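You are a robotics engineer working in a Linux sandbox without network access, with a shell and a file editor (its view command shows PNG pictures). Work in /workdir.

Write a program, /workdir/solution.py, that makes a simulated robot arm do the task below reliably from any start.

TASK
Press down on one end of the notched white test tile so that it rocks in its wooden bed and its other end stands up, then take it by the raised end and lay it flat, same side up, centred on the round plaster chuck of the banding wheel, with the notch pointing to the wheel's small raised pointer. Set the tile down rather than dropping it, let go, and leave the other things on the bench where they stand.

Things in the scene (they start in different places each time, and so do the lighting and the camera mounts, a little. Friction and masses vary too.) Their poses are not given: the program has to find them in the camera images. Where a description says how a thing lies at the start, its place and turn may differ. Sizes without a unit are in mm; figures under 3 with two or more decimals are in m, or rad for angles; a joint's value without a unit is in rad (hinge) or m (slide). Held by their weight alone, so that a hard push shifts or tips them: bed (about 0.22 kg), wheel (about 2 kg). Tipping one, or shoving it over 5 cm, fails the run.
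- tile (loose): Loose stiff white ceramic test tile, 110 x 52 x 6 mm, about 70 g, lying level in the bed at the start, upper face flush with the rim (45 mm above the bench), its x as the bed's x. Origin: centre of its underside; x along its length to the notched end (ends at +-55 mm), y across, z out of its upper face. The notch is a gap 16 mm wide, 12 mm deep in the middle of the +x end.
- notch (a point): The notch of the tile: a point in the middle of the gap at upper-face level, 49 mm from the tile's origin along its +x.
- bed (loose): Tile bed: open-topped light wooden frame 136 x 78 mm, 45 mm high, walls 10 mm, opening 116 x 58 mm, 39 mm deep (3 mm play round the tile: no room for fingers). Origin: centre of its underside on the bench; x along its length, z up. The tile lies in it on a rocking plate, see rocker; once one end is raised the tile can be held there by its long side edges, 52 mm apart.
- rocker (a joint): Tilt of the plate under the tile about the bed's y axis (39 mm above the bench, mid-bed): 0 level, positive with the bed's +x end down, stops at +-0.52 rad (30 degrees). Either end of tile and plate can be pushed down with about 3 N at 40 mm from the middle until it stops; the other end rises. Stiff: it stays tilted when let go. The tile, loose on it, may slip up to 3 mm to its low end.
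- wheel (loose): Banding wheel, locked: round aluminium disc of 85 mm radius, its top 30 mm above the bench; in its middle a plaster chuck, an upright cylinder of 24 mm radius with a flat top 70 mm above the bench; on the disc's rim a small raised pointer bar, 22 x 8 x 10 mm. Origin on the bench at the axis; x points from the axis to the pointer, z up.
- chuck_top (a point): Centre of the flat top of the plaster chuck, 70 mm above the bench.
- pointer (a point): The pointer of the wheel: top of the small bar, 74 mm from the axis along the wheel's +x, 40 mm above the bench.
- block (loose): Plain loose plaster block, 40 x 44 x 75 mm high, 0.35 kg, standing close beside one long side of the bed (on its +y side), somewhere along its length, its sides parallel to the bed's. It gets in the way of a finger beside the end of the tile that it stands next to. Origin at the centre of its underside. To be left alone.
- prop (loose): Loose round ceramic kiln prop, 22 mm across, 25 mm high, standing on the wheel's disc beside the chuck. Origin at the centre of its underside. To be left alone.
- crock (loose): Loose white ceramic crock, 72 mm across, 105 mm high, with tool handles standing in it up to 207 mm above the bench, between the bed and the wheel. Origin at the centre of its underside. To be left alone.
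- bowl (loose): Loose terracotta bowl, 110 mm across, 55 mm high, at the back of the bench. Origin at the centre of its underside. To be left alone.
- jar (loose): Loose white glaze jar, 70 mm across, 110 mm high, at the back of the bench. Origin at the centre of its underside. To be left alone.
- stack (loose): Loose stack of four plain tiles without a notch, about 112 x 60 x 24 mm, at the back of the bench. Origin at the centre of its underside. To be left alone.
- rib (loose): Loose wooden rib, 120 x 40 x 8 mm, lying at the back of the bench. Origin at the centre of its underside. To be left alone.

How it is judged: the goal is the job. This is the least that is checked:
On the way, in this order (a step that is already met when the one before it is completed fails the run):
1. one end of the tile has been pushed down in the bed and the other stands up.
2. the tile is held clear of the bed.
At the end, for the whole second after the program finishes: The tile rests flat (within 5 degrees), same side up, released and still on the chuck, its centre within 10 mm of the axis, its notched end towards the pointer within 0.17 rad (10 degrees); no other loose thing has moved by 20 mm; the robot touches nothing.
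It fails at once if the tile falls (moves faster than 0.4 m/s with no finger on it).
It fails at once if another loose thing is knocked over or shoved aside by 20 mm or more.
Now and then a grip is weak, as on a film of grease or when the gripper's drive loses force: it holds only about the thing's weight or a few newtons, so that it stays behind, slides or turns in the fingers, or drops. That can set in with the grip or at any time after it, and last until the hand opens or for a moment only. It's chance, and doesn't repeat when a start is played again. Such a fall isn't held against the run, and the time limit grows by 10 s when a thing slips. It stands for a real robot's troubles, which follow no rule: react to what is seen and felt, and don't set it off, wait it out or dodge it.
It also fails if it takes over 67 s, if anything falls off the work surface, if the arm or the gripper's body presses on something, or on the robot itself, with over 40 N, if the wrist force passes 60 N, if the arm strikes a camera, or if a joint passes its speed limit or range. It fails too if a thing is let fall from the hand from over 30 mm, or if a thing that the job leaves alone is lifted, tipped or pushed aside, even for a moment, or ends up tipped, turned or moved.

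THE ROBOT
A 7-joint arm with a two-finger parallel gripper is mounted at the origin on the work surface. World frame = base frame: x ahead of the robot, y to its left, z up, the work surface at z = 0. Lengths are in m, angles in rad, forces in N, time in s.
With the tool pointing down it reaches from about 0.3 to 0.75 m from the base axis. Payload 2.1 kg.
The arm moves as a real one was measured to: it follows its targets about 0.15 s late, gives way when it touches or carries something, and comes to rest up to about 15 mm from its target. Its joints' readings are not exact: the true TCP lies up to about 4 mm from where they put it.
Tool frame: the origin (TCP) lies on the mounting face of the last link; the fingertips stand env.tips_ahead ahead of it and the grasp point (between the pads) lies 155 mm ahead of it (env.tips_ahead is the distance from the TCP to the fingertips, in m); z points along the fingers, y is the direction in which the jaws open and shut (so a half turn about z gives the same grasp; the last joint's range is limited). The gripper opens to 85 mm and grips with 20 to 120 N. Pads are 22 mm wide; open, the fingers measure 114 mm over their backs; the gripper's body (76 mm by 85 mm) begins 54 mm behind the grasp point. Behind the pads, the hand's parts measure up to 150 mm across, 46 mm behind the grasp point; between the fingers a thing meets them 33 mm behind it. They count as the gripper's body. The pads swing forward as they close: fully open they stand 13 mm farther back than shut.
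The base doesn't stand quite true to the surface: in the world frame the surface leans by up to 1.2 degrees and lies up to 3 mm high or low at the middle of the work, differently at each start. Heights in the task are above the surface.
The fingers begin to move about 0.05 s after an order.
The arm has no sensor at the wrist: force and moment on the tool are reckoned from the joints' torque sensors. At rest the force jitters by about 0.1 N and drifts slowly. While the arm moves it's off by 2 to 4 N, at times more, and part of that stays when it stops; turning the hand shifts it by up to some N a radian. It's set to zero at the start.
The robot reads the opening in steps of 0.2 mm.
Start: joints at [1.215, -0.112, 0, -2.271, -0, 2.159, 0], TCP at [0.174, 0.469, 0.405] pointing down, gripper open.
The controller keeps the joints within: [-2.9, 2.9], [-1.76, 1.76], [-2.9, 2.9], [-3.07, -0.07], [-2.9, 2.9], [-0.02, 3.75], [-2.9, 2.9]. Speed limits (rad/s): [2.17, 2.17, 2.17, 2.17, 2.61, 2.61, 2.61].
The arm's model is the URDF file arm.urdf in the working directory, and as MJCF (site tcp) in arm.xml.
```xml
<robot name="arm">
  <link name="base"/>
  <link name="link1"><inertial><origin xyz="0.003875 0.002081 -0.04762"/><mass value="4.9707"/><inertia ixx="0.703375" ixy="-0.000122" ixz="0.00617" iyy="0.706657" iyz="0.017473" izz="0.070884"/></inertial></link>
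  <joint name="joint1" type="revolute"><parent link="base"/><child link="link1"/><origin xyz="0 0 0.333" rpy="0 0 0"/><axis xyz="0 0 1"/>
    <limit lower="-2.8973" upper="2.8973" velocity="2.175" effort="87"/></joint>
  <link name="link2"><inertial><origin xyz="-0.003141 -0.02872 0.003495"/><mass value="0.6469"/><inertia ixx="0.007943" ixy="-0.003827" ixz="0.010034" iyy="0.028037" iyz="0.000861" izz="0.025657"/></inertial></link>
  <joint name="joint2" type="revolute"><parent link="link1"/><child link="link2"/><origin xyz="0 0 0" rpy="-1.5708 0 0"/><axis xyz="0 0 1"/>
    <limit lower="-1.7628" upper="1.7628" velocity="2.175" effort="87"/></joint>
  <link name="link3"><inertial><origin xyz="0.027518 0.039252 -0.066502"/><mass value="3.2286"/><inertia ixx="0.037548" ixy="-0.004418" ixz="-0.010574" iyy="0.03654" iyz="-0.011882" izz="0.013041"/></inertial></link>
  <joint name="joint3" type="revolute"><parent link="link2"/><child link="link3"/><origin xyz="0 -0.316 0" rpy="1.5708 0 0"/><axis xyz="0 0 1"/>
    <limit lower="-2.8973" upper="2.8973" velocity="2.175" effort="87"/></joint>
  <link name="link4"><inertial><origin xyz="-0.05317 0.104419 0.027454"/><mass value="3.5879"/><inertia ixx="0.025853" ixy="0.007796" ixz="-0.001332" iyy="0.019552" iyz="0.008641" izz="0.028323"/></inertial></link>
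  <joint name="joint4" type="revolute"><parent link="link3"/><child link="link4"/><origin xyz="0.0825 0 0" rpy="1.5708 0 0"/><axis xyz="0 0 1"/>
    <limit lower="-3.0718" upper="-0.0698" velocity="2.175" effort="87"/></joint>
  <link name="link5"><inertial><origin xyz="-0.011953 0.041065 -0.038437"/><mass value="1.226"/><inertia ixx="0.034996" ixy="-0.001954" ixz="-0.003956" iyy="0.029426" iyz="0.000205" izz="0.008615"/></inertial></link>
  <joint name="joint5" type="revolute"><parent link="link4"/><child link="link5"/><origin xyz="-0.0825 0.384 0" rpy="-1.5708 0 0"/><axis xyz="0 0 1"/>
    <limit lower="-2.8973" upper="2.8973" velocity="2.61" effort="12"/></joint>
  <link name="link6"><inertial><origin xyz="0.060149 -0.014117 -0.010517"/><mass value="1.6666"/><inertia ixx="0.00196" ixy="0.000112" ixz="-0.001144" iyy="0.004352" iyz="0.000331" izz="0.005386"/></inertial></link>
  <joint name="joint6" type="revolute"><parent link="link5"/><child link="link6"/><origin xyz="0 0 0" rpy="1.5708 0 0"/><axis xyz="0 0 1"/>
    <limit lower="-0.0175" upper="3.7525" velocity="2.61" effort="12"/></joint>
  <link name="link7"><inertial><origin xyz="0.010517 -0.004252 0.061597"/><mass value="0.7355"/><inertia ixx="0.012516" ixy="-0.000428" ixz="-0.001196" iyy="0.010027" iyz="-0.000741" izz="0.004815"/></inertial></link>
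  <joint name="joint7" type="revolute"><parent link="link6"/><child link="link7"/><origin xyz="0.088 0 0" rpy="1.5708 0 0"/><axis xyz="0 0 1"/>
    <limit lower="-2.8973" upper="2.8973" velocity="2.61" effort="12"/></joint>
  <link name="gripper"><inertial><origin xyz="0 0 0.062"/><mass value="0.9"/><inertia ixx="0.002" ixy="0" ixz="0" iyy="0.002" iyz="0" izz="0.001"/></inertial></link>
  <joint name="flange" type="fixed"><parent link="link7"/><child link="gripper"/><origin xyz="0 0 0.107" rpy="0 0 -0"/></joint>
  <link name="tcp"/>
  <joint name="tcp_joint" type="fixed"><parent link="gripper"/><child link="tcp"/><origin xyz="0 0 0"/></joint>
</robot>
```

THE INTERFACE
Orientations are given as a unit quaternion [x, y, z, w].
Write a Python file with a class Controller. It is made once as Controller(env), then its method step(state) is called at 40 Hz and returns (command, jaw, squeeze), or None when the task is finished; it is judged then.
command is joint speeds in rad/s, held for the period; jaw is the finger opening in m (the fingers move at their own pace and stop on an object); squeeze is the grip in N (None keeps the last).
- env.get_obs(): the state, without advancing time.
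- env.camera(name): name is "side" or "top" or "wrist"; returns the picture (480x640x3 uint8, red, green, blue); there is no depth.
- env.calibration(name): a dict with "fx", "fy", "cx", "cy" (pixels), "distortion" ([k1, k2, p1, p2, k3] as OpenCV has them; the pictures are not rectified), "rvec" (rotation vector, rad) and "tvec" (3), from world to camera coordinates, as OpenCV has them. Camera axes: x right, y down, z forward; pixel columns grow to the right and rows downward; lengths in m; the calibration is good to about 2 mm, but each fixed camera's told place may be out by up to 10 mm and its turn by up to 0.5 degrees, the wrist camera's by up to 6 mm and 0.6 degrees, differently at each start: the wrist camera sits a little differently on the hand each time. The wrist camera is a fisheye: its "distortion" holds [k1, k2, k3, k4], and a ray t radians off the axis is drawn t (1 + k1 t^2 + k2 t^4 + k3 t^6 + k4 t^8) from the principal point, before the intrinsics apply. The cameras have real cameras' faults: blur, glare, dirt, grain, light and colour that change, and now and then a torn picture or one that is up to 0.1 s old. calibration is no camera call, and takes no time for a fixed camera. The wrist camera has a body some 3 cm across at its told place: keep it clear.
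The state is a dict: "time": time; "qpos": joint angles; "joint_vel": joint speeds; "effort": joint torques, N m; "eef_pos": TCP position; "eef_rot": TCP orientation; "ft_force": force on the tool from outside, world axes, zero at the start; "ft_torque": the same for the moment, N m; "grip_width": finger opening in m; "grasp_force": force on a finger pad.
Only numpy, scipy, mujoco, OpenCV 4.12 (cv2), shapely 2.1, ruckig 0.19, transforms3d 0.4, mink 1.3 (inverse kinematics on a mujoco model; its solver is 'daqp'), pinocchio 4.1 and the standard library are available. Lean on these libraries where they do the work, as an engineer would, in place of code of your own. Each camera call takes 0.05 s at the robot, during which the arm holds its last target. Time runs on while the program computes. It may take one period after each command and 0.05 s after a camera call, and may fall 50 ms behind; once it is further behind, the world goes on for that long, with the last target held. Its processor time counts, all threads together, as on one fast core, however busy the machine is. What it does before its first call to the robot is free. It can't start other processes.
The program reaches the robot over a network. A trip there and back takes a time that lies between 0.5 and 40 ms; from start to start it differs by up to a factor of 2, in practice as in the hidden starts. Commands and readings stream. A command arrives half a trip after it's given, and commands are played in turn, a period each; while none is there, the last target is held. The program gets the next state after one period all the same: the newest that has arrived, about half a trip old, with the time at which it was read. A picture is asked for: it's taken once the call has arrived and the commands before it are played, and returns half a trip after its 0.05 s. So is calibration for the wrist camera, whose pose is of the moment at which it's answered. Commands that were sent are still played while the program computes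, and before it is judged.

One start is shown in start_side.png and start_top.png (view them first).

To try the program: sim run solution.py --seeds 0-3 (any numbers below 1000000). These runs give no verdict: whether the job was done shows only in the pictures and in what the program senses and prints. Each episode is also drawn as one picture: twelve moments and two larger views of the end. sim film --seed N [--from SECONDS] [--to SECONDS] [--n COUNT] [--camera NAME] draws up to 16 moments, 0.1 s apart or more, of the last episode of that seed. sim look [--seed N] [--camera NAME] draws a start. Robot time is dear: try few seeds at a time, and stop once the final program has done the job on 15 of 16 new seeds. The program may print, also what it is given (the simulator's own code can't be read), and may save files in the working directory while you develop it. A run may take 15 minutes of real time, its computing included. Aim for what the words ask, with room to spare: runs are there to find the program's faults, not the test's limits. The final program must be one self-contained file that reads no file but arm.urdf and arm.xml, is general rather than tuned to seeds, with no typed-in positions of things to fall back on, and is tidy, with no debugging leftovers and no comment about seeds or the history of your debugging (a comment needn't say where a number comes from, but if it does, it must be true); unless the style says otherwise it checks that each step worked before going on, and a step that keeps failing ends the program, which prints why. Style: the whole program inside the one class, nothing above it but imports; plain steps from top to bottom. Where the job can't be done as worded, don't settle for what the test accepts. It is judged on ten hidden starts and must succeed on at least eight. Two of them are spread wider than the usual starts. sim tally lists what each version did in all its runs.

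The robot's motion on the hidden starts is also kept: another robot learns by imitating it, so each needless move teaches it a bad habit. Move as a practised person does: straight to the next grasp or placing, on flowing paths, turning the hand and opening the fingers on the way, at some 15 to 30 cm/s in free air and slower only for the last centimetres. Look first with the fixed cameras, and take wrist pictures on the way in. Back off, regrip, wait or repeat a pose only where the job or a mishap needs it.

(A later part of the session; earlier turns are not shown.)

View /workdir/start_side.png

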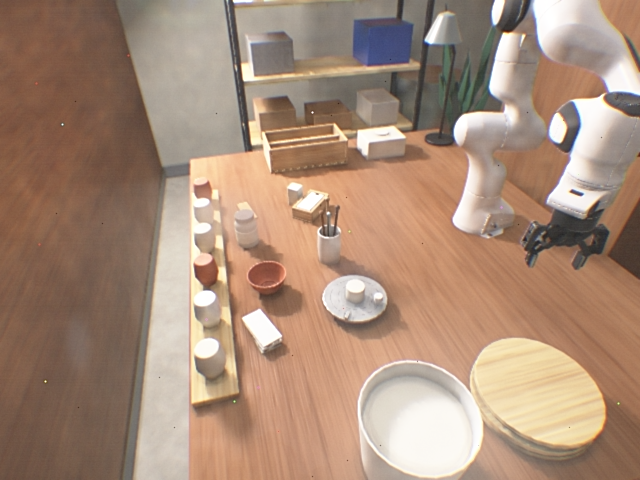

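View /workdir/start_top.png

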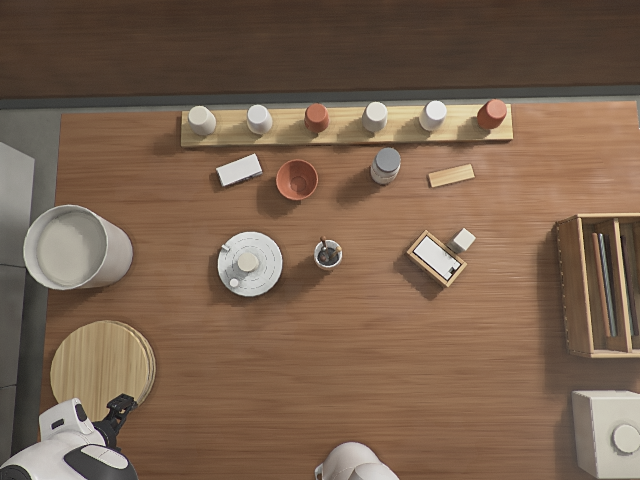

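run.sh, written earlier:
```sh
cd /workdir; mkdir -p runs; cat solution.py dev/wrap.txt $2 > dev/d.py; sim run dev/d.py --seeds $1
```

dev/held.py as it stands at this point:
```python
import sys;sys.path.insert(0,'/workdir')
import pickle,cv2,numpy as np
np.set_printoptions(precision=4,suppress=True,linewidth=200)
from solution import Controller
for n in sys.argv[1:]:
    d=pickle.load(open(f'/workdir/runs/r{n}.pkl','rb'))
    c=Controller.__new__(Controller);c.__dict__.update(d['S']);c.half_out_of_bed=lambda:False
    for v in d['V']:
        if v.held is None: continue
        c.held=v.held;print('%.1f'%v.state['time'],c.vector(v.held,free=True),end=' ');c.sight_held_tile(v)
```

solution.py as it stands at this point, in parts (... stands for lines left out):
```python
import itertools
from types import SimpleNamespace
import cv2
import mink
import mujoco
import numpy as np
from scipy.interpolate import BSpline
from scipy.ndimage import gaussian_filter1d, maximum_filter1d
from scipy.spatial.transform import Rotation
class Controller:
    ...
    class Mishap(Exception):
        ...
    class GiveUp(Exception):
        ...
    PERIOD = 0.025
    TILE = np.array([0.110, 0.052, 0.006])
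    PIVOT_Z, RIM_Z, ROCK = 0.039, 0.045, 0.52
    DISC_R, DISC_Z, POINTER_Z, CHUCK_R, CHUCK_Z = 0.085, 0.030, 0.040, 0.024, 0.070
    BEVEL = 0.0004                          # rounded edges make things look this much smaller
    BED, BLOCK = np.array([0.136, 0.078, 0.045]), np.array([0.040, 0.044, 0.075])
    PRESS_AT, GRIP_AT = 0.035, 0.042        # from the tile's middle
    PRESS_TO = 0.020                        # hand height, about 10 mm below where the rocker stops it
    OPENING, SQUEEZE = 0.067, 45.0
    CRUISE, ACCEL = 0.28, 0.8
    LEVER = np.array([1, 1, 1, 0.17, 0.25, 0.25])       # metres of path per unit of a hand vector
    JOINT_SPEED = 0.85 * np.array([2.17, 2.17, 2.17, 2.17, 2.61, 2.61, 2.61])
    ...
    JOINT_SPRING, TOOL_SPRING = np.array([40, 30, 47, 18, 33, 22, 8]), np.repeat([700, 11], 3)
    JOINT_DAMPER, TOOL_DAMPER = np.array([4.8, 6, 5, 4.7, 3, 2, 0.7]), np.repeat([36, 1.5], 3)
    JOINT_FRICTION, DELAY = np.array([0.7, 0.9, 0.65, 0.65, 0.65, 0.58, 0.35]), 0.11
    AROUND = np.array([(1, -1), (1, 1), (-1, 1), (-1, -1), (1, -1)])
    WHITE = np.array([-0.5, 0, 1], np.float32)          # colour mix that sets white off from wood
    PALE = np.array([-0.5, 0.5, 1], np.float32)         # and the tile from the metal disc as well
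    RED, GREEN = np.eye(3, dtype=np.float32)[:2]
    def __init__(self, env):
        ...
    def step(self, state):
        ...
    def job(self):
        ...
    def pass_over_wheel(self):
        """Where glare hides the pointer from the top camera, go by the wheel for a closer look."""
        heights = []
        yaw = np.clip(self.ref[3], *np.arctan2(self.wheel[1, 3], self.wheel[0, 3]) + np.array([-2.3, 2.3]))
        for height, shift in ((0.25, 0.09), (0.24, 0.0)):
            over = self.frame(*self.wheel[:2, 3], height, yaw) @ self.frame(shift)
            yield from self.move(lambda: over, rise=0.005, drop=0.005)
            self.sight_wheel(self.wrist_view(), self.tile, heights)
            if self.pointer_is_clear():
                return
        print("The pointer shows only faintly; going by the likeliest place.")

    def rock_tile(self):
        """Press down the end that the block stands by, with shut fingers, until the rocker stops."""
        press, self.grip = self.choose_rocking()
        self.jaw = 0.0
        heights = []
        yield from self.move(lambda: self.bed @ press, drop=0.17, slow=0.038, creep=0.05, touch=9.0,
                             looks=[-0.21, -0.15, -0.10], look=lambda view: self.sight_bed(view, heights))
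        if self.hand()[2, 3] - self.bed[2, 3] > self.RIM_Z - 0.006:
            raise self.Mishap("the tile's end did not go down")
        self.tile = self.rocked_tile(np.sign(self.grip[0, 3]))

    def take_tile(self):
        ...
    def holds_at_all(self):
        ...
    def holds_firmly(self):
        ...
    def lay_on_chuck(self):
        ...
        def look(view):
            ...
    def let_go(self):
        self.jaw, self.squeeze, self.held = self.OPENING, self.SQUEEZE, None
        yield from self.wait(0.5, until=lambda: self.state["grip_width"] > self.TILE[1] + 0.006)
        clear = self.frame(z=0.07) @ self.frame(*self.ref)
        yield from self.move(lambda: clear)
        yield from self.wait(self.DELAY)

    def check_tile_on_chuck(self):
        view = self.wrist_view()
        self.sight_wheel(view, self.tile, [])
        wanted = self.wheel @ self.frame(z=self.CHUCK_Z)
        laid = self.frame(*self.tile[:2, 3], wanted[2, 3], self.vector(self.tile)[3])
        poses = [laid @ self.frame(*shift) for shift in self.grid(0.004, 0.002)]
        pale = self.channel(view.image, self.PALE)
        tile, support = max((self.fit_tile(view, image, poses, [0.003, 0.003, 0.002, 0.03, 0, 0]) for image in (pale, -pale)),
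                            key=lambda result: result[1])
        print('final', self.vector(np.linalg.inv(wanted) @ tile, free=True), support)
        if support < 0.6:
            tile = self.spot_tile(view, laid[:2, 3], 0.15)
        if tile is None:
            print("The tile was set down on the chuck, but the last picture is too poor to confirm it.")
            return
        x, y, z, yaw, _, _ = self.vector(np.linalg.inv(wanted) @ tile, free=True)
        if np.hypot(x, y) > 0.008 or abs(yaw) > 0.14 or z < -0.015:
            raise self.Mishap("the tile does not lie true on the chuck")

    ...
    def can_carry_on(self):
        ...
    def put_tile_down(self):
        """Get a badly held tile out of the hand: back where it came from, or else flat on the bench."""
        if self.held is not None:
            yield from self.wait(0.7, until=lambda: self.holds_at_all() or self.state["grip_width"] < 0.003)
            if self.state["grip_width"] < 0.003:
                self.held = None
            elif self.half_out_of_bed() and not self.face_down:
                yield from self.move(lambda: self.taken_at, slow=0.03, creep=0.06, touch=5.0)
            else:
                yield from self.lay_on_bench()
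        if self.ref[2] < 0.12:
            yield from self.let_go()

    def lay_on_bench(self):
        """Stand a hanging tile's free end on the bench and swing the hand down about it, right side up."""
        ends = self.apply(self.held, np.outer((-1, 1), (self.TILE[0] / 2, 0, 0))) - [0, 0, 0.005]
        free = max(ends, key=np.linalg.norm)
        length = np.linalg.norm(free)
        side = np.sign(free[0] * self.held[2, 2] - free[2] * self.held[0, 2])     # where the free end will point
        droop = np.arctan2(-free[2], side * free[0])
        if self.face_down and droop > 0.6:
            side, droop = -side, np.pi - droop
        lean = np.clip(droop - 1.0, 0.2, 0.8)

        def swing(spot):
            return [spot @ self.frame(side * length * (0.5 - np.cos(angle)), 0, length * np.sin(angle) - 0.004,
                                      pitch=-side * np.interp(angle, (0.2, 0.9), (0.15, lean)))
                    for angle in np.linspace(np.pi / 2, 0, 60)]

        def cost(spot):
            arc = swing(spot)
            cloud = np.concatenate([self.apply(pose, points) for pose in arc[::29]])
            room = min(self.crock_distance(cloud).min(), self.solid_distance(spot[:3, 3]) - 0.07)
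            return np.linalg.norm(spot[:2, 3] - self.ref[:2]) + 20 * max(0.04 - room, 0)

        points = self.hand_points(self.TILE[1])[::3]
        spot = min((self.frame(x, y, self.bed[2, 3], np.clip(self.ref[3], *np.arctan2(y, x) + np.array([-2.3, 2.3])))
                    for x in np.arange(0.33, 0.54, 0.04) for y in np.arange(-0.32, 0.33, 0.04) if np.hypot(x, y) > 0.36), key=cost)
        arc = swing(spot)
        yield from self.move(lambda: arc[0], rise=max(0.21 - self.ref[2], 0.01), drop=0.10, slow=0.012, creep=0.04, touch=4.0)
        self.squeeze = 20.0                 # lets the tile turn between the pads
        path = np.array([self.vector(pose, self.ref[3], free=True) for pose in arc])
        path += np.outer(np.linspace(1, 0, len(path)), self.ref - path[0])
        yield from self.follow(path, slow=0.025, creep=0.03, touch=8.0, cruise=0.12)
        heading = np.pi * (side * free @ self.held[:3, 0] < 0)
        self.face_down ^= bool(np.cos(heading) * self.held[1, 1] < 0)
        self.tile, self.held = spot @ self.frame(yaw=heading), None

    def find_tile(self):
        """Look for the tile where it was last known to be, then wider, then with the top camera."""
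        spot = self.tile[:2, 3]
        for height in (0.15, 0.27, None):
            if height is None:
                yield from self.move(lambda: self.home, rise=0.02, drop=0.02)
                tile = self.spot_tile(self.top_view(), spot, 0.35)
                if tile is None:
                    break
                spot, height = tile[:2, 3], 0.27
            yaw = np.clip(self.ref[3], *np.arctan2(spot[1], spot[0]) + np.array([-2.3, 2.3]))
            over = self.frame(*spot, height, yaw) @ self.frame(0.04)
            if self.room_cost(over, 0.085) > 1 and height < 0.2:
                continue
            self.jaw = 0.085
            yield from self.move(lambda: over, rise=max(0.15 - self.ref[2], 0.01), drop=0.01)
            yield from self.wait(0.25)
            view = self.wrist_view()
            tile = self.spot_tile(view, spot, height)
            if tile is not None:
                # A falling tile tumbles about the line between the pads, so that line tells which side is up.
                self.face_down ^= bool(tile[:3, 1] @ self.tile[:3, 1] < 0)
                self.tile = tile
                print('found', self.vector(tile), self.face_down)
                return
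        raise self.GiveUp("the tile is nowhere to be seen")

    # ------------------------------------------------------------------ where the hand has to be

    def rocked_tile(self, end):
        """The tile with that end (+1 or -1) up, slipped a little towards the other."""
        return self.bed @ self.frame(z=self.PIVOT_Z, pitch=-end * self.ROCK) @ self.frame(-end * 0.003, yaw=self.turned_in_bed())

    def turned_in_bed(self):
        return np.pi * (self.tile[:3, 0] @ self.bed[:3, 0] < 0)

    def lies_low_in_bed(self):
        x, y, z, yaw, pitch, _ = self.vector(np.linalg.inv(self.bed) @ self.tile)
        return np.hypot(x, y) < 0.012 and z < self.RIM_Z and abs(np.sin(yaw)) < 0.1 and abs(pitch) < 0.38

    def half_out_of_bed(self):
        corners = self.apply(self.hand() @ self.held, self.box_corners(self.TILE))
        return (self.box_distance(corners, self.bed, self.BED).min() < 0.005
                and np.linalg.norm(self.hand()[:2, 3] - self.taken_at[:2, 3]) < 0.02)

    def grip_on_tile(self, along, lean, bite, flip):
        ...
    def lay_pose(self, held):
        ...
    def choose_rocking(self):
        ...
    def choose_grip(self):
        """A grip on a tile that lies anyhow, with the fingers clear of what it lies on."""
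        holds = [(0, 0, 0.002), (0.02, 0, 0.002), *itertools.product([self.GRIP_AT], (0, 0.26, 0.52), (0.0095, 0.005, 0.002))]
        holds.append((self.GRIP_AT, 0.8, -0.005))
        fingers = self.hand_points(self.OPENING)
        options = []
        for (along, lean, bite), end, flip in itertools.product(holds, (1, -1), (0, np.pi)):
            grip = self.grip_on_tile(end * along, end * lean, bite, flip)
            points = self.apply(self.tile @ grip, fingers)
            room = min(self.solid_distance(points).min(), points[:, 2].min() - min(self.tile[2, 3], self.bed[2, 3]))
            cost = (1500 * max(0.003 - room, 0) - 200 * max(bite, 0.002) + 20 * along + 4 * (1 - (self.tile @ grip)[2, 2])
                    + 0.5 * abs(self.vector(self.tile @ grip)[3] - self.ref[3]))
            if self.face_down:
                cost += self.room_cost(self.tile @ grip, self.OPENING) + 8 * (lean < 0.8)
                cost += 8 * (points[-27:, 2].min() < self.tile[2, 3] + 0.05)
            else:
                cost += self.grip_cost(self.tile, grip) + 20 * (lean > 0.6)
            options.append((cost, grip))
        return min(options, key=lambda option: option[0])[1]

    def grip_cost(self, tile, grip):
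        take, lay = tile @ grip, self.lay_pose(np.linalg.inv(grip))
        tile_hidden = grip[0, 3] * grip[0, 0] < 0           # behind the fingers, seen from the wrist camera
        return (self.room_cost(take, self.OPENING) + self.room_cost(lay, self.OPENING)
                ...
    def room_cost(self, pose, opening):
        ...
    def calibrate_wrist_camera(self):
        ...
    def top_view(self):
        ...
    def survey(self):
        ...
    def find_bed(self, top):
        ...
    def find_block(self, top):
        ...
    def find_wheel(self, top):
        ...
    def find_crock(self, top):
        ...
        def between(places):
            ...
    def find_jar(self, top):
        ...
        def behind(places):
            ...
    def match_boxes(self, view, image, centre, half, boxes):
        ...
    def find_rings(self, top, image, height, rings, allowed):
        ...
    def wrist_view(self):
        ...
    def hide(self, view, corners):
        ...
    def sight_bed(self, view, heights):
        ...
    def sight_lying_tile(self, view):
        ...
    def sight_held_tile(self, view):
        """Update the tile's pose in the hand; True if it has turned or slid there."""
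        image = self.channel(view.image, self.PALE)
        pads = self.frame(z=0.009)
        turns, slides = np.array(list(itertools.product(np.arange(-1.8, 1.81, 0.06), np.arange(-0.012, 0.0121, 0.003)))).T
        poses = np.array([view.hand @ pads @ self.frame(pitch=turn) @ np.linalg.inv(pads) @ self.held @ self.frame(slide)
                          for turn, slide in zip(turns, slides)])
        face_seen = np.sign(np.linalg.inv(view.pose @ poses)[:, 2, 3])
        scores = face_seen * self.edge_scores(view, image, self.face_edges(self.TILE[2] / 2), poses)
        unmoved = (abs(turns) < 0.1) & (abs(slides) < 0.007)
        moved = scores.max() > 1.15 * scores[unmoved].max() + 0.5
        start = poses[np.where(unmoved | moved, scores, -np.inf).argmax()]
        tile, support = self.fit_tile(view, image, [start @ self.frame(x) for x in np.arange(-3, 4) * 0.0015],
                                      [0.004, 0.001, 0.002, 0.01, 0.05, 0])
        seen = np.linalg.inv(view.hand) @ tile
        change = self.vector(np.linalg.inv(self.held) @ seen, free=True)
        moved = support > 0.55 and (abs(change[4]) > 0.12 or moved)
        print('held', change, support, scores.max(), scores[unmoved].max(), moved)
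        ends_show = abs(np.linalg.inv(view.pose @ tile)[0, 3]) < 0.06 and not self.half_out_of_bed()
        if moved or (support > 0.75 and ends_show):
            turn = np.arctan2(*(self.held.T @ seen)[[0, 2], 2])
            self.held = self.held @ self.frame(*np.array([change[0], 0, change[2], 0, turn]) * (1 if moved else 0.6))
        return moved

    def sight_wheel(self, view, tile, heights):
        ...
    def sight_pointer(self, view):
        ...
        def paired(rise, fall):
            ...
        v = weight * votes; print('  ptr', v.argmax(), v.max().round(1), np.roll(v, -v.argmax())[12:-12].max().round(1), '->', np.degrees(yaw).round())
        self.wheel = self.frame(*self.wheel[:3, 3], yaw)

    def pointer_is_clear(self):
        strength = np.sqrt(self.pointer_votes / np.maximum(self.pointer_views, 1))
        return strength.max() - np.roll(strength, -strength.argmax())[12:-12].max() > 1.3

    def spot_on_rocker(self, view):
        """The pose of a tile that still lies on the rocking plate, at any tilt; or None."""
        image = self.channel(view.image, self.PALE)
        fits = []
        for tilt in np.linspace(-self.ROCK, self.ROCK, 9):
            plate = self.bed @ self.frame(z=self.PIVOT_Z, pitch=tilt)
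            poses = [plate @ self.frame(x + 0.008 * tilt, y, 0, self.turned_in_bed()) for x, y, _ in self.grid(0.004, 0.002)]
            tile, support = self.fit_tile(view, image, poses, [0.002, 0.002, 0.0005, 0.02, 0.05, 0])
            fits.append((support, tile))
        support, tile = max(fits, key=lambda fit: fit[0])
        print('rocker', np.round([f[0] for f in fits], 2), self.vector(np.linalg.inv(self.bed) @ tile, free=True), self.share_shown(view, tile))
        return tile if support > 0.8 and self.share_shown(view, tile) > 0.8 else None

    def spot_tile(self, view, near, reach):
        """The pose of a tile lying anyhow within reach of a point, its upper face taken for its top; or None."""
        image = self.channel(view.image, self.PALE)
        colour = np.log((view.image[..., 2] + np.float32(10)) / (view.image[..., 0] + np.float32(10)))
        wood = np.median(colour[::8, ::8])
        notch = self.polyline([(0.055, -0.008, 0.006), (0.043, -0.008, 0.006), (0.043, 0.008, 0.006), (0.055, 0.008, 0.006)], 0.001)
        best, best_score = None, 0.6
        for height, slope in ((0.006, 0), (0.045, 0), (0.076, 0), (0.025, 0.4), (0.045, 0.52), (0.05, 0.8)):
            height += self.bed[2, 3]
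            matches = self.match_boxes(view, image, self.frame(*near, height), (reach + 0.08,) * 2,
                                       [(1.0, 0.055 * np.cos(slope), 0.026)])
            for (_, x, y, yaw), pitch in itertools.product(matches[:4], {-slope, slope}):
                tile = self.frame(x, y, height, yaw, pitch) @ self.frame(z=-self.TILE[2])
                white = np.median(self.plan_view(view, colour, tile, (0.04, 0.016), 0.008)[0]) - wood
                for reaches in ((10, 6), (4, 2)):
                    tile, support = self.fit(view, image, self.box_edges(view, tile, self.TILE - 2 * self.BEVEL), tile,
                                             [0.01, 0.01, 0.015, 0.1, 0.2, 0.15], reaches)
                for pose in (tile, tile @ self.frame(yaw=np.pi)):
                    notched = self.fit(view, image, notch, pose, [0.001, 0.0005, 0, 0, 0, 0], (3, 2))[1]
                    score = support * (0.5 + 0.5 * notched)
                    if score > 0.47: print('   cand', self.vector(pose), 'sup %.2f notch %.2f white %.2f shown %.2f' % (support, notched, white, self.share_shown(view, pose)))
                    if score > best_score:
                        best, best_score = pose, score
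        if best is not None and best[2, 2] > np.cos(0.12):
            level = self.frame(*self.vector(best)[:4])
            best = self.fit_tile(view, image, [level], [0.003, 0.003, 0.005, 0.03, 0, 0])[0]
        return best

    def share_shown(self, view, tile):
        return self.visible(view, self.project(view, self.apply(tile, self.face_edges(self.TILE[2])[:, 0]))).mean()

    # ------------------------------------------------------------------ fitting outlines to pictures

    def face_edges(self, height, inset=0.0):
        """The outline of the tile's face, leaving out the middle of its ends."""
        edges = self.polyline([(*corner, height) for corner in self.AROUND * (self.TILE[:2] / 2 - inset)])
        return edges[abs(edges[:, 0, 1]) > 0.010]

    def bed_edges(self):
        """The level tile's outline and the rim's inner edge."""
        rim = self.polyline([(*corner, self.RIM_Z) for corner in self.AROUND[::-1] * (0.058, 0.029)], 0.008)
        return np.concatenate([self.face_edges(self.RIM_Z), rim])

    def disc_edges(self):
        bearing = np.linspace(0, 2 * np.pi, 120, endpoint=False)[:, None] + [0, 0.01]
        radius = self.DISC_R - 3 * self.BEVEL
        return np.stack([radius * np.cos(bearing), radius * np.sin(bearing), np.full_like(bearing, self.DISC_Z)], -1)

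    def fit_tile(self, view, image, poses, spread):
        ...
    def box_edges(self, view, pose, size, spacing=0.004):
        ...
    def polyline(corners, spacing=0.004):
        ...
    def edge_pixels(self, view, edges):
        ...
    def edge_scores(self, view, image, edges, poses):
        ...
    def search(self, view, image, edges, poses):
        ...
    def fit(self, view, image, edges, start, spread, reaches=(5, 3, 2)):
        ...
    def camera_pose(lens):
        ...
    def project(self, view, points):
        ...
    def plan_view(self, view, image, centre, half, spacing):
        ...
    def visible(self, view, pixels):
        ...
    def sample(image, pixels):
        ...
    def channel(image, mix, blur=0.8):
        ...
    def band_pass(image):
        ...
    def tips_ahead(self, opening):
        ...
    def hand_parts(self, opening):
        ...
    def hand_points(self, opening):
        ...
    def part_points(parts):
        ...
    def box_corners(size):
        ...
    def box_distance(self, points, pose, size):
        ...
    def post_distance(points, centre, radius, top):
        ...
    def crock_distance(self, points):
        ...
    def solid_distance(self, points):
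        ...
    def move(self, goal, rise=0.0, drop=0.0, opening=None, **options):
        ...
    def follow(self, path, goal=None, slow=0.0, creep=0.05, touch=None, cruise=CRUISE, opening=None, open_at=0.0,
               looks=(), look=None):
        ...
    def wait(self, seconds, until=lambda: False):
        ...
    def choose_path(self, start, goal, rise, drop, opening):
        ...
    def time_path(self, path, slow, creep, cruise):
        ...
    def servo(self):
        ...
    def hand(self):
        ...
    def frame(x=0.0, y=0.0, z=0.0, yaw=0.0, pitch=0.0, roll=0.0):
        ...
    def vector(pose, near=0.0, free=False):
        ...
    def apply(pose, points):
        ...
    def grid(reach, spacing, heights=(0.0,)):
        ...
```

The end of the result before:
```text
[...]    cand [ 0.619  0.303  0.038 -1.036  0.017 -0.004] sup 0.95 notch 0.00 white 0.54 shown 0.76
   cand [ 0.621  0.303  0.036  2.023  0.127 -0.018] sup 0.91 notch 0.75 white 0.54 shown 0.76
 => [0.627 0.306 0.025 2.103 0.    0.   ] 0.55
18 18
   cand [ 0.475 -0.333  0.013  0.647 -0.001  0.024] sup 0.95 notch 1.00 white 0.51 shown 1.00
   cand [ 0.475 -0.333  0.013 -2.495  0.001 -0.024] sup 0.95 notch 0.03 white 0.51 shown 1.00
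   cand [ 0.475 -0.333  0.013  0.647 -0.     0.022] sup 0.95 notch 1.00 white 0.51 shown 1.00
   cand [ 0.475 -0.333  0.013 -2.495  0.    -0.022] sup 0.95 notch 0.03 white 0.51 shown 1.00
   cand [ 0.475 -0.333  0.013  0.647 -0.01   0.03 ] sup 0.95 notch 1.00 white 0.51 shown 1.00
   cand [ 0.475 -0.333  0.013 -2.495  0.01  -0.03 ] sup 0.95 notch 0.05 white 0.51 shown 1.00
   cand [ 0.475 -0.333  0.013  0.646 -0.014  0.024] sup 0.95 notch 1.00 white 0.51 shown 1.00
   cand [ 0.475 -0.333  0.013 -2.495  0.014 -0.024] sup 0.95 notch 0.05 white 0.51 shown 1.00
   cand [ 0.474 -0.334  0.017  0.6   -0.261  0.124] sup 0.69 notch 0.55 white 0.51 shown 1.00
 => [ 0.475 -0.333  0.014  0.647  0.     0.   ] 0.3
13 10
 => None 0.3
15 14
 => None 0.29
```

```bash
cd /workdir && python - <<'E'
s=open('solution.py').read()
def rep(a,b,new):
    global s
    i=s.index(a);j=s.index(b,i);s=s[:i]+new+s[j:]
def sub(a,b):
    global s
    assert s.count(a)==1,(s.count(a),a);s=s.replace(a,b)
rep("    def spot_on_rocker(self","    def share_shown",'''    def spot_on_rocker(self, view):
        """The pose of a tile that still lies on the rocking plate, at any tilt; or None."""
        image = self.channel(view.image, self.PALE)
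        fits = []
        for tilt in np.linspace(-self.ROCK, self.ROCK, 9):
            plate = self.bed @ self.frame(z=self.PIVOT_Z, pitch=tilt)
            poses = [plate @ self.frame(x + 0.008 * tilt, y, 0, self.turned_in_bed()) for x, y, _ in self.grid(0.004, 0.002)]
            fits.append(self.fit_tile(view, image, poses, [0.002, 0.002, 0.0005, 0.02, 0.05, 0]))
        tile, support = max(fits, key=lambda result: result[1])
        return tile if support > 0.75 and self.share_shown(view, tile) > 0.8 else None

    def spot_on_chuck(self, view):
        """The pose of a tile that lies flat on the chuck, headed about as it was last known to be; or None."""
        laid = self.frame(*self.wheel[:2, 3], self.wheel[2, 3] + self.CHUCK_Z, self.vector(self.tile)[3])
        poses = [laid @ self.frame(x, y, 0, yaw) for x, y, yaw in itertools.product(
            np.arange(-8, 9) * 0.003, np.arange(-4, 5) * 0.003, np.arange(-4, 5) * 0.05)]
        pale = self.channel(view.image, self.PALE * GAIN, BLUR)
        fits = [self.fit_tile(view, image, poses, [0.003, 0.003, 0.002, 0.03, 0, 0]) for image in (pale, -pale)]
        tile, support = max(fits, key=lambda result: result[1])
        print('final', self.vector(np.linalg.inv(laid) @ tile, free=True), support)
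        return tile if support > 0.6 and self.share_shown(view, tile) > 0.5 else None

    def spot_anywhere(self, view, near, reach):
        """The pose of a tile lying anyhow within reach of a point, its upper face taken for its top; or None."""
        image = self.channel(view.image, self.PALE)
        whiteness = np.log((view.image[..., 2] + np.float32(10)) / (view.image[..., 0] + np.float32(10)))
        whiteness -= np.median(whiteness[::8, ::8])
        notch = self.polyline([(x, y, self.TILE[2]) for x, y in self.AROUND[[0, 3, 2, 1]] * (0.006, 0.008) + (0.049, 0)], 0.001)
        best, best_score = None, 0.6
        for height, slope in ((0.006, 0), (0.045, 0), (0.076, 0), (0.025, 0.4), (0.045, 0.52), (0.05, 0.8)):
            height += self.bed[2, 3]
            matches = self.match_boxes(view, image, self.frame(*near, height), (reach + 0.08,) * 2,
                                       [(1.0, 0.055 * np.cos(slope), 0.026)])
            for (_, x, y, yaw), pitch in itertools.product(matches[:5], {-slope, slope}):
                tile = self.frame(x, y, height, yaw, pitch) @ self.frame(z=-self.TILE[2])
                if np.median(self.plan_view(view, whiteness, tile, (0.04, 0.016), 0.008)[0]) < 0.15:
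                    continue
                for reaches in ((10, 6), (4, 2)):
                    tile, support = self.fit(view, image, self.box_edges(view, tile, self.TILE - 2 * self.BEVEL), tile,
                                             [0.01, 0.01, 0.015, 0.1, 0.2, 0.15], reaches)
                for pose in (tile, tile @ self.frame(yaw=np.pi)):
                    notched = self.fit(view, image, notch, pose, [0.001, 0.0005, 0, 0, 0, 0], (3, 2))[1]
                    score = support * (0.5 + 0.5 * notched)
                    if score > best_score:
                        best, best_score = pose, score
        if best is not None and best[2, 2] > np.cos(0.12):
            level = self.frame(*self.vector(best)[:4])
            best = self.fit_tile(view, image, [level], [0.003, 0.003, 0.005, 0.03, 0, 0])[0]
        return best

    def spot_tile(self, view, near, reach):
        tile = self.spot_on_rocker(view)
        if tile is None:
            tile = self.spot_on_chuck(view)
        return self.spot_anywhere(view, near, reach) if tile is None else tile

''')
rep("    def check_tile_on_chuck","        if tile is None:\n            print",'''    def check_tile_on_chuck(self):
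        view = self.wrist_view()
        self.sight_wheel(view, self.tile, [])
        tile = self.spot_on_chuck(view)
        if tile is None:
            tile = self.spot_anywhere(view, self.wheel[:2, 3], 0.15)
''')
sub("""        x, y, z, yaw, _, _ = self.vector(np.linalg.inv(wanted) @ tile, free=True)
        if np.hypot(x, y) > 0.008 or abs(yaw) > 0.14 or z < -0.015:""","""        x, y, z, yaw, _, _ = self.vector(np.linalg.inv(self.wheel) @ tile, free=True)
        if np.hypot(x, y) > 0.008 or abs(yaw) > 0.14 or z < self.CHUCK_Z - 0.015:""")
rep("    def find_tile(self","    # ------------------------------------------------------------------ where the hand",'''    def find_tile(self):
        """Look for the tile in the bed, where it was last known to be, and then with the top camera."""
        tile, spot = None, self.tile[:2, 3]
        if np.linalg.norm(self.ref[:2] - self.bed[:2, 3]) < 0.08:
            self.jaw = max(self.jaw, self.OPENING)
            yield from self.wait(0.5, until=lambda: self.state["grip_width"] > self.OPENING - 0.005)
            tile = self.spot_on_rocker(self.wrist_view())
        if tile is None:
            tile = yield from self.look_down_on(spot)
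        if tile is None:
            yield from self.move(lambda: self.home, rise=0.02, drop=0.02)
            glimpse = self.spot_tile(self.top_view(), spot, 0.35)
            if glimpse is not None:
                tile = yield from self.look_down_on(glimpse[:2, 3])
        if tile is None:
            raise self.GiveUp("the tile is nowhere to be seen")
        # A falling tile tumbles about the line between the pads, so that line tells which side is up.
        self.face_down ^= bool(tile[:3, 1] @ self.tile[:3, 1] < 0)
        self.tile = tile
        print('found', self.vector(tile), self.face_down)

    def look_down_on(self, spot):
        """The tile as seen from straight above, starting over a spot; or None."""
        self.jaw = 0.085
        for height in (0.16, 0.26, 0.26):
            over = self.overlook(spot, height)
            if height < 0.2 and self.room_cost(over, self.jaw) > 1:
                continue
            yield from self.move(lambda: over, rise=max(0.15 - self.ref[2], 0.005), drop=0.005)
            yield from self.wait(0.25)
            view = self.wrist_view()
            tile = self.spot_tile(view, spot, height)
            if tile is None and height > 0.2:
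                return None
            if tile is not None:
                if np.linalg.norm(tile[:2, 3] - view.hand[:2, 3]) < 0.8 * height and self.share_shown(view, tile) > 0.95:
                    return tile
                spot = tile[:2, 3]
        return tile

''')
sub('''    def rocked_tile(self, end):''','''    def overlook(self, spot, height):
        """A hand pose from which the wrist camera looks down on a spot, as far as the arm reaches."""
        bearing = np.arctan2(spot[1], spot[0])
        radius = np.clip(np.linalg.norm(spot), 0.36, 0.64)
        yaw = np.clip(self.ref[3], bearing - 2.3, bearing + 2.3)
        return self.frame(radius * np.cos(bearing), radius * np.sin(bearing), height, yaw) @ self.frame(0.04)

    def rocked_tile(self, end):''')
rep("        heights = []\n        yaw = np.clip","            yield from self.move(lambda: over, rise=0.005",'''        heights = []
        for shift in (0.04, -0.04):
            over = self.overlook(self.wheel[:2, 3], 0.25) @ self.frame(shift)
''')
sub('''            yield from self.wait(0.7, until=lambda: self.holds_at_all() or self.state["grip_width"] < 0.003)
            if self.state["grip_width"] < 0.003:
''','''            yield from self.let_fingers_settle()
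            if not self.holds_at_all():
''')
sub('''    def lay_on_bench(self):''','''    def let_fingers_settle(self):
        for _ in range(8):
            before = self.state["grip_width"]
            yield from self.wait(0.1)
            if abs(self.state["grip_width"] - before) < 0.001:
                return

    def lay_on_bench(self):''')
sub("""            options.append((cost, grip))
        return min(options, key=lambda option: option[0])[1]
""","""            options.append((cost, grip))
        cost, grip = min(options, key=lambda option: option[0])
        print('grip', cost, self.vector(grip, free=True))
        if cost > 30:
            raise self.GiveUp("the tile lies where the hand cannot take it")
        return grip
""")
sub("1.15 * scores[unmoved].max() + 0.5","1.15 * scores[unmoved].max() + 1.0")
sub("moved = support > 0.55 and","moved = support > 0.65 and")
open('solution.py','w').write(s)
E
cat > dev/fin2.py <<'E'
import sys;sys.path.insert(0,'/workdir')
import pickle,cv2,numpy as np,io,contextlib,time
np.set_printoptions(precision=0,suppress=True,linewidth=200)
import solution;from solution import Controller
for n in (4,5,6,7,8,9,10,11,12,13,14,15,16,18):
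    d=pickle.load(open(f'/workdir/runs/r{n}.pkl','rb'));c=Controller.__new__(Controller);c.__dict__.update(d['S']);print(n,end=' ')
    for g,b in ((1,.8),(2,.8),(3,1.2)):
        solution.GAIN,solution.BLUR=g,b
        for v in (d['V'][-1],d['V'][-4]):
            solution.print=lambda _,x,q: print(x[:4]*1e3 if v is d['V'][-1] else 'abs','%.2f'%q,end=' ')
            t=time.time();c.spot_on_chuck(v)
        print('|',end=' ')
    print(round(time.time()-t,2))
E
python dev/fin2.py
```

```text
4 [ 0.  1.  5. -5.] 0.96 abs 0.36 | [ 0.  1.  5. -5.] 0.96 abs 0.47 | [ 0.  1.  5. -4.] 0.98 abs 0.50 | 0.09
5 [-0.  3.  5. 15.] 1.00 abs 0.26 | [-0.  3.  5. 15.] 1.00 abs 0.48 | [-0.  3.  4. 15.] 1.00 abs 0.35 | 0.09
6 [  9.  -0.  -0. -21.] 0.59 abs 0.41 | [  9.  -0.  -0. -21.] 0.59 abs 0.51 | [  9.  -0.  -0. -21.] 0.61 abs 0.50 | 0.07
7 [  0.   0.   2. -24.] 0.56 abs 0.35 | [  0.   0.   2. -24.] 0.56 abs 0.41 | [  1.   0.   2. -24.] 0.62 abs 0.43 | 0.07
8 [-1.  1.  4. -5.] 1.00 abs 0.43 | [-1.  1.  4. -5.] 1.00 abs 0.50 | [-1.  1.  4. -6.] 1.00 abs 0.54 | 0.07
9 [-1.  0.  2. -2.] 0.97 abs 0.22 | [-1.  0.  2. -2.] 0.97 abs 0.29 | [-1.  0.  2. -2.] 0.97 abs 0.31 | 0.07
10 [ 1.  2.  2. 17.] 0.96 abs 0.57 | [ 1.  2.  2. 17.] 0.96 abs 0.57 | [ 1.  2.  2. 16.] 0.97 abs 0.54 | 0.08
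11 [ 1. -2.  3. 20.] 0.98 abs 0.41 | [ 1. -2.  3. 20.] 0.98 abs 0.42 | [ 1. -2.  2. 20.] 0.97 abs 0.47 | 0.08
12 [ -3.   0.   1. -53.] 0.51 abs 0.41 | [ -3.   0.   1. -53.] 0.51 abs 0.41 | [ -3.   0.   1. -53.] 0.53 abs 0.47 | 0.08
13 [0. 0. 2. 3.] 0.89 abs 0.33 | [0. 0. 2. 3.] 0.89 abs 0.49 | [0. 0. 2. 4.] 0.89 abs 0.50 | 0.08
14 [ 1.  1.  1. -6.] 0.72 abs 0.29 | [ 1.  1.  1. -6.] 0.72 abs 0.40 | [ 1.  1.  1. -6.] 0.75 abs 0.44 | 0.08
15 [-1.  1.  1.  4.] 0.74 abs 0.27 | [-1.  1.  1.  4.] 0.74 abs 0.40 | [-1.  1.  1.  5.] 0.76 abs 0.45 | 0.07
16 [-15.   1.  -0. -15.] 0.43 abs 0.48 | [-15.   1.  -0. -15.] 0.43 abs 0.52 | [-15.   1.  -0. -15.] 0.44 abs 0.41 | 0.07
18 [-18.   2.   2. -42.] 0.66 abs 0.36 | [-18.   2.   2. -42.] 0.66 abs 0.36 | [-18.   2.   1. -43.] 0.66 abs 0.34 | 0.08
```

```bash
cd /workdir && cat > dev/ed.py <<'E'
s=open('/workdir/solution.py').read()
def rep(a,b,new):
    global s
    i=s.index(a);j=s.index(b,i);s=s[:i]+new+s[j:]
def sub(a,b):
    global s
    assert s.count(a)==1,(s.count(a),a);s=s.replace(a,b)
def save(): open('/workdir/solution.py','w').write(s)
E
python - <<'E'
import sys;sys.path.insert(0,'dev')
from ed import *
rep("        poses = [laid @ self.frame(x, y, 0, yaw) for x","    def spot_anywhere",'''        centred = [laid @ self.frame(*shift) for shift in self.grid(0.004, 0.002)]
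        astray = [laid @ self.frame(x, y, 0, yaw) for x, y, yaw in itertools.product(
            np.arange(-8, 9) * 0.003, np.arange(-4, 5) * 0.003, np.arange(-4, 5) * 0.05)]
        pale = self.channel(view.image, self.PALE)
        best, needed = None, 0.5
        for poses in (centred, astray):     # against the shiny disc the tile may be the brighter or the darker
            tile, support = max((self.fit_tile(view, image, poses, [0.003, 0.003, 0.002, 0.03, 0, 0])
                                 for image in (pale, -pale)), key=lambda result: result[1])
            print('final', self.vector(np.linalg.inv(laid) @ tile, free=True), support)
            if support > needed and self.share_shown(view, tile) > 0.5:
                best = tile
            needed = max(support + 0.15, 0.8)
        return best

''')
sub('''            tile = self.spot_on_chuck(view)
        return self.spot_anywhere(view, near, reach) if tile is None else tile
''','''            tile = self.spot_anywhere(view, near, reach)
        return self.spot_on_chuck(view) if tile is None else tile
''')
save()
E
echo "0.05193,0.25,9,0" > dev/mode; sh dev/run.sh 26 dev/inj.txt | grep -v '^    bed\|ptr\|wheel'; echo "0.05193,0.0,9,1" > dev/mode; sh dev/run.sh 58 dev/inj.txt| grep -v '^    bed\|ptr\|wheel';  echo "0.058,0.75,0.3,0" > dev/mode; sh dev/run.sh 41 dev/inj.txt| grep -v '^    bed\|ptr\|wheel'
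```

```text
seed 26: ran (22.01 s, 0.69 s of it while the program computed)
  peaks (forces smoothed over 0.04 s; joint_speed as a share of its limit): {'wrist_N': 13.8, 'joint_speed': 0.44}
  printed:
    lying [ 0.0001 -0.001  -0.0011  0.0048  0.0005 -0.    ] 1.0
    lying [-0.0001  0.0003 -0.0011  0.0011 -0.0002 -0.    ] 1.0
    6.8 s: the grip has given way
    found [ 0.4688  0.2666  0.0379  1.3321 -0.5015 -0.0014] False
    grip 9.26959446763928 [ 0.0395  0.     -0.0013  0.      0.52    0.    ]
    lying [ 0.0001  0.0002 -0.0012  0.0032  0.0003  0.    ] 1.0
    held [ 0.0108 -0.0003 -0.0045 -0.0012 -0.076   0.0001] 0.8888888888888888 5.753610019026132 4.3331490793535785 False
    11.0 s: the grip has given way
    found [ 0.4682  0.2657  0.0374  1.3357 -0.5188 -0.0032] False
    grip 10.381208508524674 [ 0.0373  0.     -0.0052  0.      0.52    0.    ]
    lying [ 0.0011  0.0003  0.0011  0.0029 -0.0016  0.    ] 1.0
    lying [-0.0012  0.0004 -0.0023 -0.0026  0.003  -0.    ] 1.0
    held [ 0.0069  0.0001 -0.0015 -0.006   0.0117 -0.    ] 0.9027777777777778 5.069426437904095 5.069426437904095 False
    held [-0.0002  0.     -0.0015 -0.0061 -0.0125  0.    ] 0.9622641509433962 6.293757915496826 6.293757915496826 False
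    held [ 0.0006 -0.0002 -0.0001 -0.0081  0.0234 -0.    ] 0.9245283018867925 5.709963798522949 5.709963798522949 False
    held [ 0.0006 -0.0002  0.0009 -0.0069  0.009  -0.    ] 0.9333333333333333 6.332786560058594 6.332786560058594 False
    held [ 0.0004  0.0001 -0.     -0.0063  0.008  -0.    ] 0.7763157894736842 2.882223129272461 2.882223129272461 False
    held [ 0.0012  0.      0.0008 -0.0019  0.0318 -0.0001] 0.618421052631579 2.3756893527123237 2.3756893527123237 False
    held [ 0.0001  0.0003 -0.0001 -0.003   0.0035  0.    ] 0.5789473684210527 2.4594278643208165 2.4594278643208165 False
    final [-0.0001  0.      0.0006 -0.0165  0.      0.    ] 0.6142857142857143
    final [-0.0002 -0.      0.0011 -0.0161  0.      0.    ] 0.5656565656565656
    log 19
seed 26 drawn, picture: /workdir/pics/film_22_26.png
1 run
seed 58: ran (25.42 s, 0.84 s of it while the program computed)
  peaks (forces smoothed over 0.04 s; joint_speed as a share of its limit): {'wrist_N': 18.52, 'joint_speed': 0.55}
  printed:
    lying [ 0.0019  0.0025 -0.001   0.0014  0.0016 -0.    ] 0.9166666666666666
    lying [-0.002   0.0002 -0.0001  0.005  -0.0021  0.    ] 0.95
    held [0.0457 0.     0.0475 3.1382 1.4033 3.1383] 0.45714285714285713 3.991172366672092 0.7434182418020148 False
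    held [ 0.0199  0.     -0.01   -0.0001 -0.4319  0.    ] 0.47619047619047616 2.6373395417865955 0.9634429931640625 False
    held [ 0.0125  0.     -0.0195 -0.0001 -0.545   0.0001] 0.7291666666666666 3.9713632492792037 1.386143398284912 True
    held [ 0.0114  0.      0.0007 -0.0001 -0.0571  0.    ] 0.42857142857142855 3.5861101652446545 3.5861101652446545 False
    9.5 s: the tile has turned in the fingers
    found [ 0.4894 -0.1642  0.0019 -1.9486  0.      0.    ] False
    grip -0.20597051009572342 [-0.042   0.     -0.0065 -3.1416  0.      0.    ]
    lying [-0.0013 -0.0001 -0.0026  0.0053 -0.0041  0.    ] 1.0
    lying [-0.0002 -0.0003 -0.0025  0.0004 -0.0071 -0.    ] 0.9595959595959596
    held [-0.0004  0.0008  0.0022  0.0086 -0.0099 -0.    ] 0.987012987012987 5.1788177490234375 5.1788177490234375 False
    held [-0.0001  0.0008  0.0008  0.0082 -0.0069 -0.    ] 0.9818181818181818 5.426905776515151 5.426905776515151 False
    held [ 0.      0.0009  0.0014  0.0081 -0.003  -0.    ] 0.987012987012987 5.259932084517046 5.259932084517046 False
    held [-0.      0.0009  0.0007  0.01   -0.0054 -0.    ] 0.8441558441558441 4.117445974638968 4.117445974638968 False
    held [ 0.0002  0.0005 -0.0005  0.006   0.0182 -0.    ] 0.6493506493506493 4.240894202030066 4.240894202030066 False
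    held [ 0.0006  0.0002 -0.0017 -0.0012  0.0549 -0.0001] 0.4025974025974026 3.3677386659564394 3.3677386659564394 False
    final [-0.0008  0.0018  0.002   0.0051  0.      0.    ] 0.9595959595959596
    final [-0.0008  0.0018  0.0021  0.0077  0.      0.    ] 0.9595959595959596
    log 20
seed 58 drawn, picture: /workdir/pics/film_23_58.png
1 run
seed 41: ran (19.46 s, 0.94 s of it while the program computed)
  peaks (forces smoothed over 0.04 s; joint_speed as a share of its limit): {'wrist_N': 15.45, 'joint_speed': 0.41}
  printed:
    lying [ 0.002  -0.0024 -0.0013 -0.0045  0.0021 -0.    ] 0.9310344827586207
    lying [-0.0027  0.0002 -0.001   0.0006  0.0014  0.    ] 0.8863636363636364
    held [ 0.0105 -0.0004 -0.0006  0.0006 -0.0018 -0.    ] 0.9 6.41915283203125 5.804392321356412 False
    7.7 s: the grip has given way
    found [0.6151 0.3016 0.0468 2.0954 0.1235 0.0049] False
    grip 1.1223749831961085 [0.    0.    0.001 0.    0.    0.   ]
    lying [-0.0079 -0.007  -0.0012 -0.0057 -0.001   0.    ] 0.4782608695652174
    lying [-0.     -0.0022  0.0005  0.0012 -0.0056  0.    ] 0.9361702127659575
    held [-0.0007 -0.0002 -0.0014 -0.0008 -0.011  -0.    ] 0.9512195121951219 5.701892559344952 5.701892559344952 False
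    held [-0.0001  0.0001 -0.0005  0.005  -0.0037 -0.    ] 0.9838709677419355 5.482580331655649 5.482580331655649 False
    held [-0.0004 -0.0002  0.0001  0.0022 -0.0057  0.    ] 0.7741935483870968 3.805736083984375 3.4848421536959133 False
    held [-0.0004 -0.0003  0.0009  0.0015 -0.0265 -0.0001] 1.0 6.756795247395833 6.756795247395833 False
    held [-0.0011 -0.0004  0.0005  0.     -0.0368 -0.    ] 0.8378378378378378 5.125722885131836 5.125722885131836 False
    held [-0.0012 -0.0001 -0.0004  0.0043 -0.0157  0.    ] 0.926829268292683 4.615247873159555 4.615247873159555 False
    held [ 0.0015 -0.0003  0.0002 -0.0008 -0.0367  0.    ] 0.8909090909090909 3.441730640552662 3.441730640552662 False
    final [ 0.0016 -0.0012  0.0015  0.0034  0.      0.    ] 0.9857142857142858
    final [ 0.0018 -0.0011  0.0014  0.0037  0.      0.    ] 0.9857142857142858
    log 21
seed 41 drawn, picture: /workdir/pics/film_24_41.png
1 run
```

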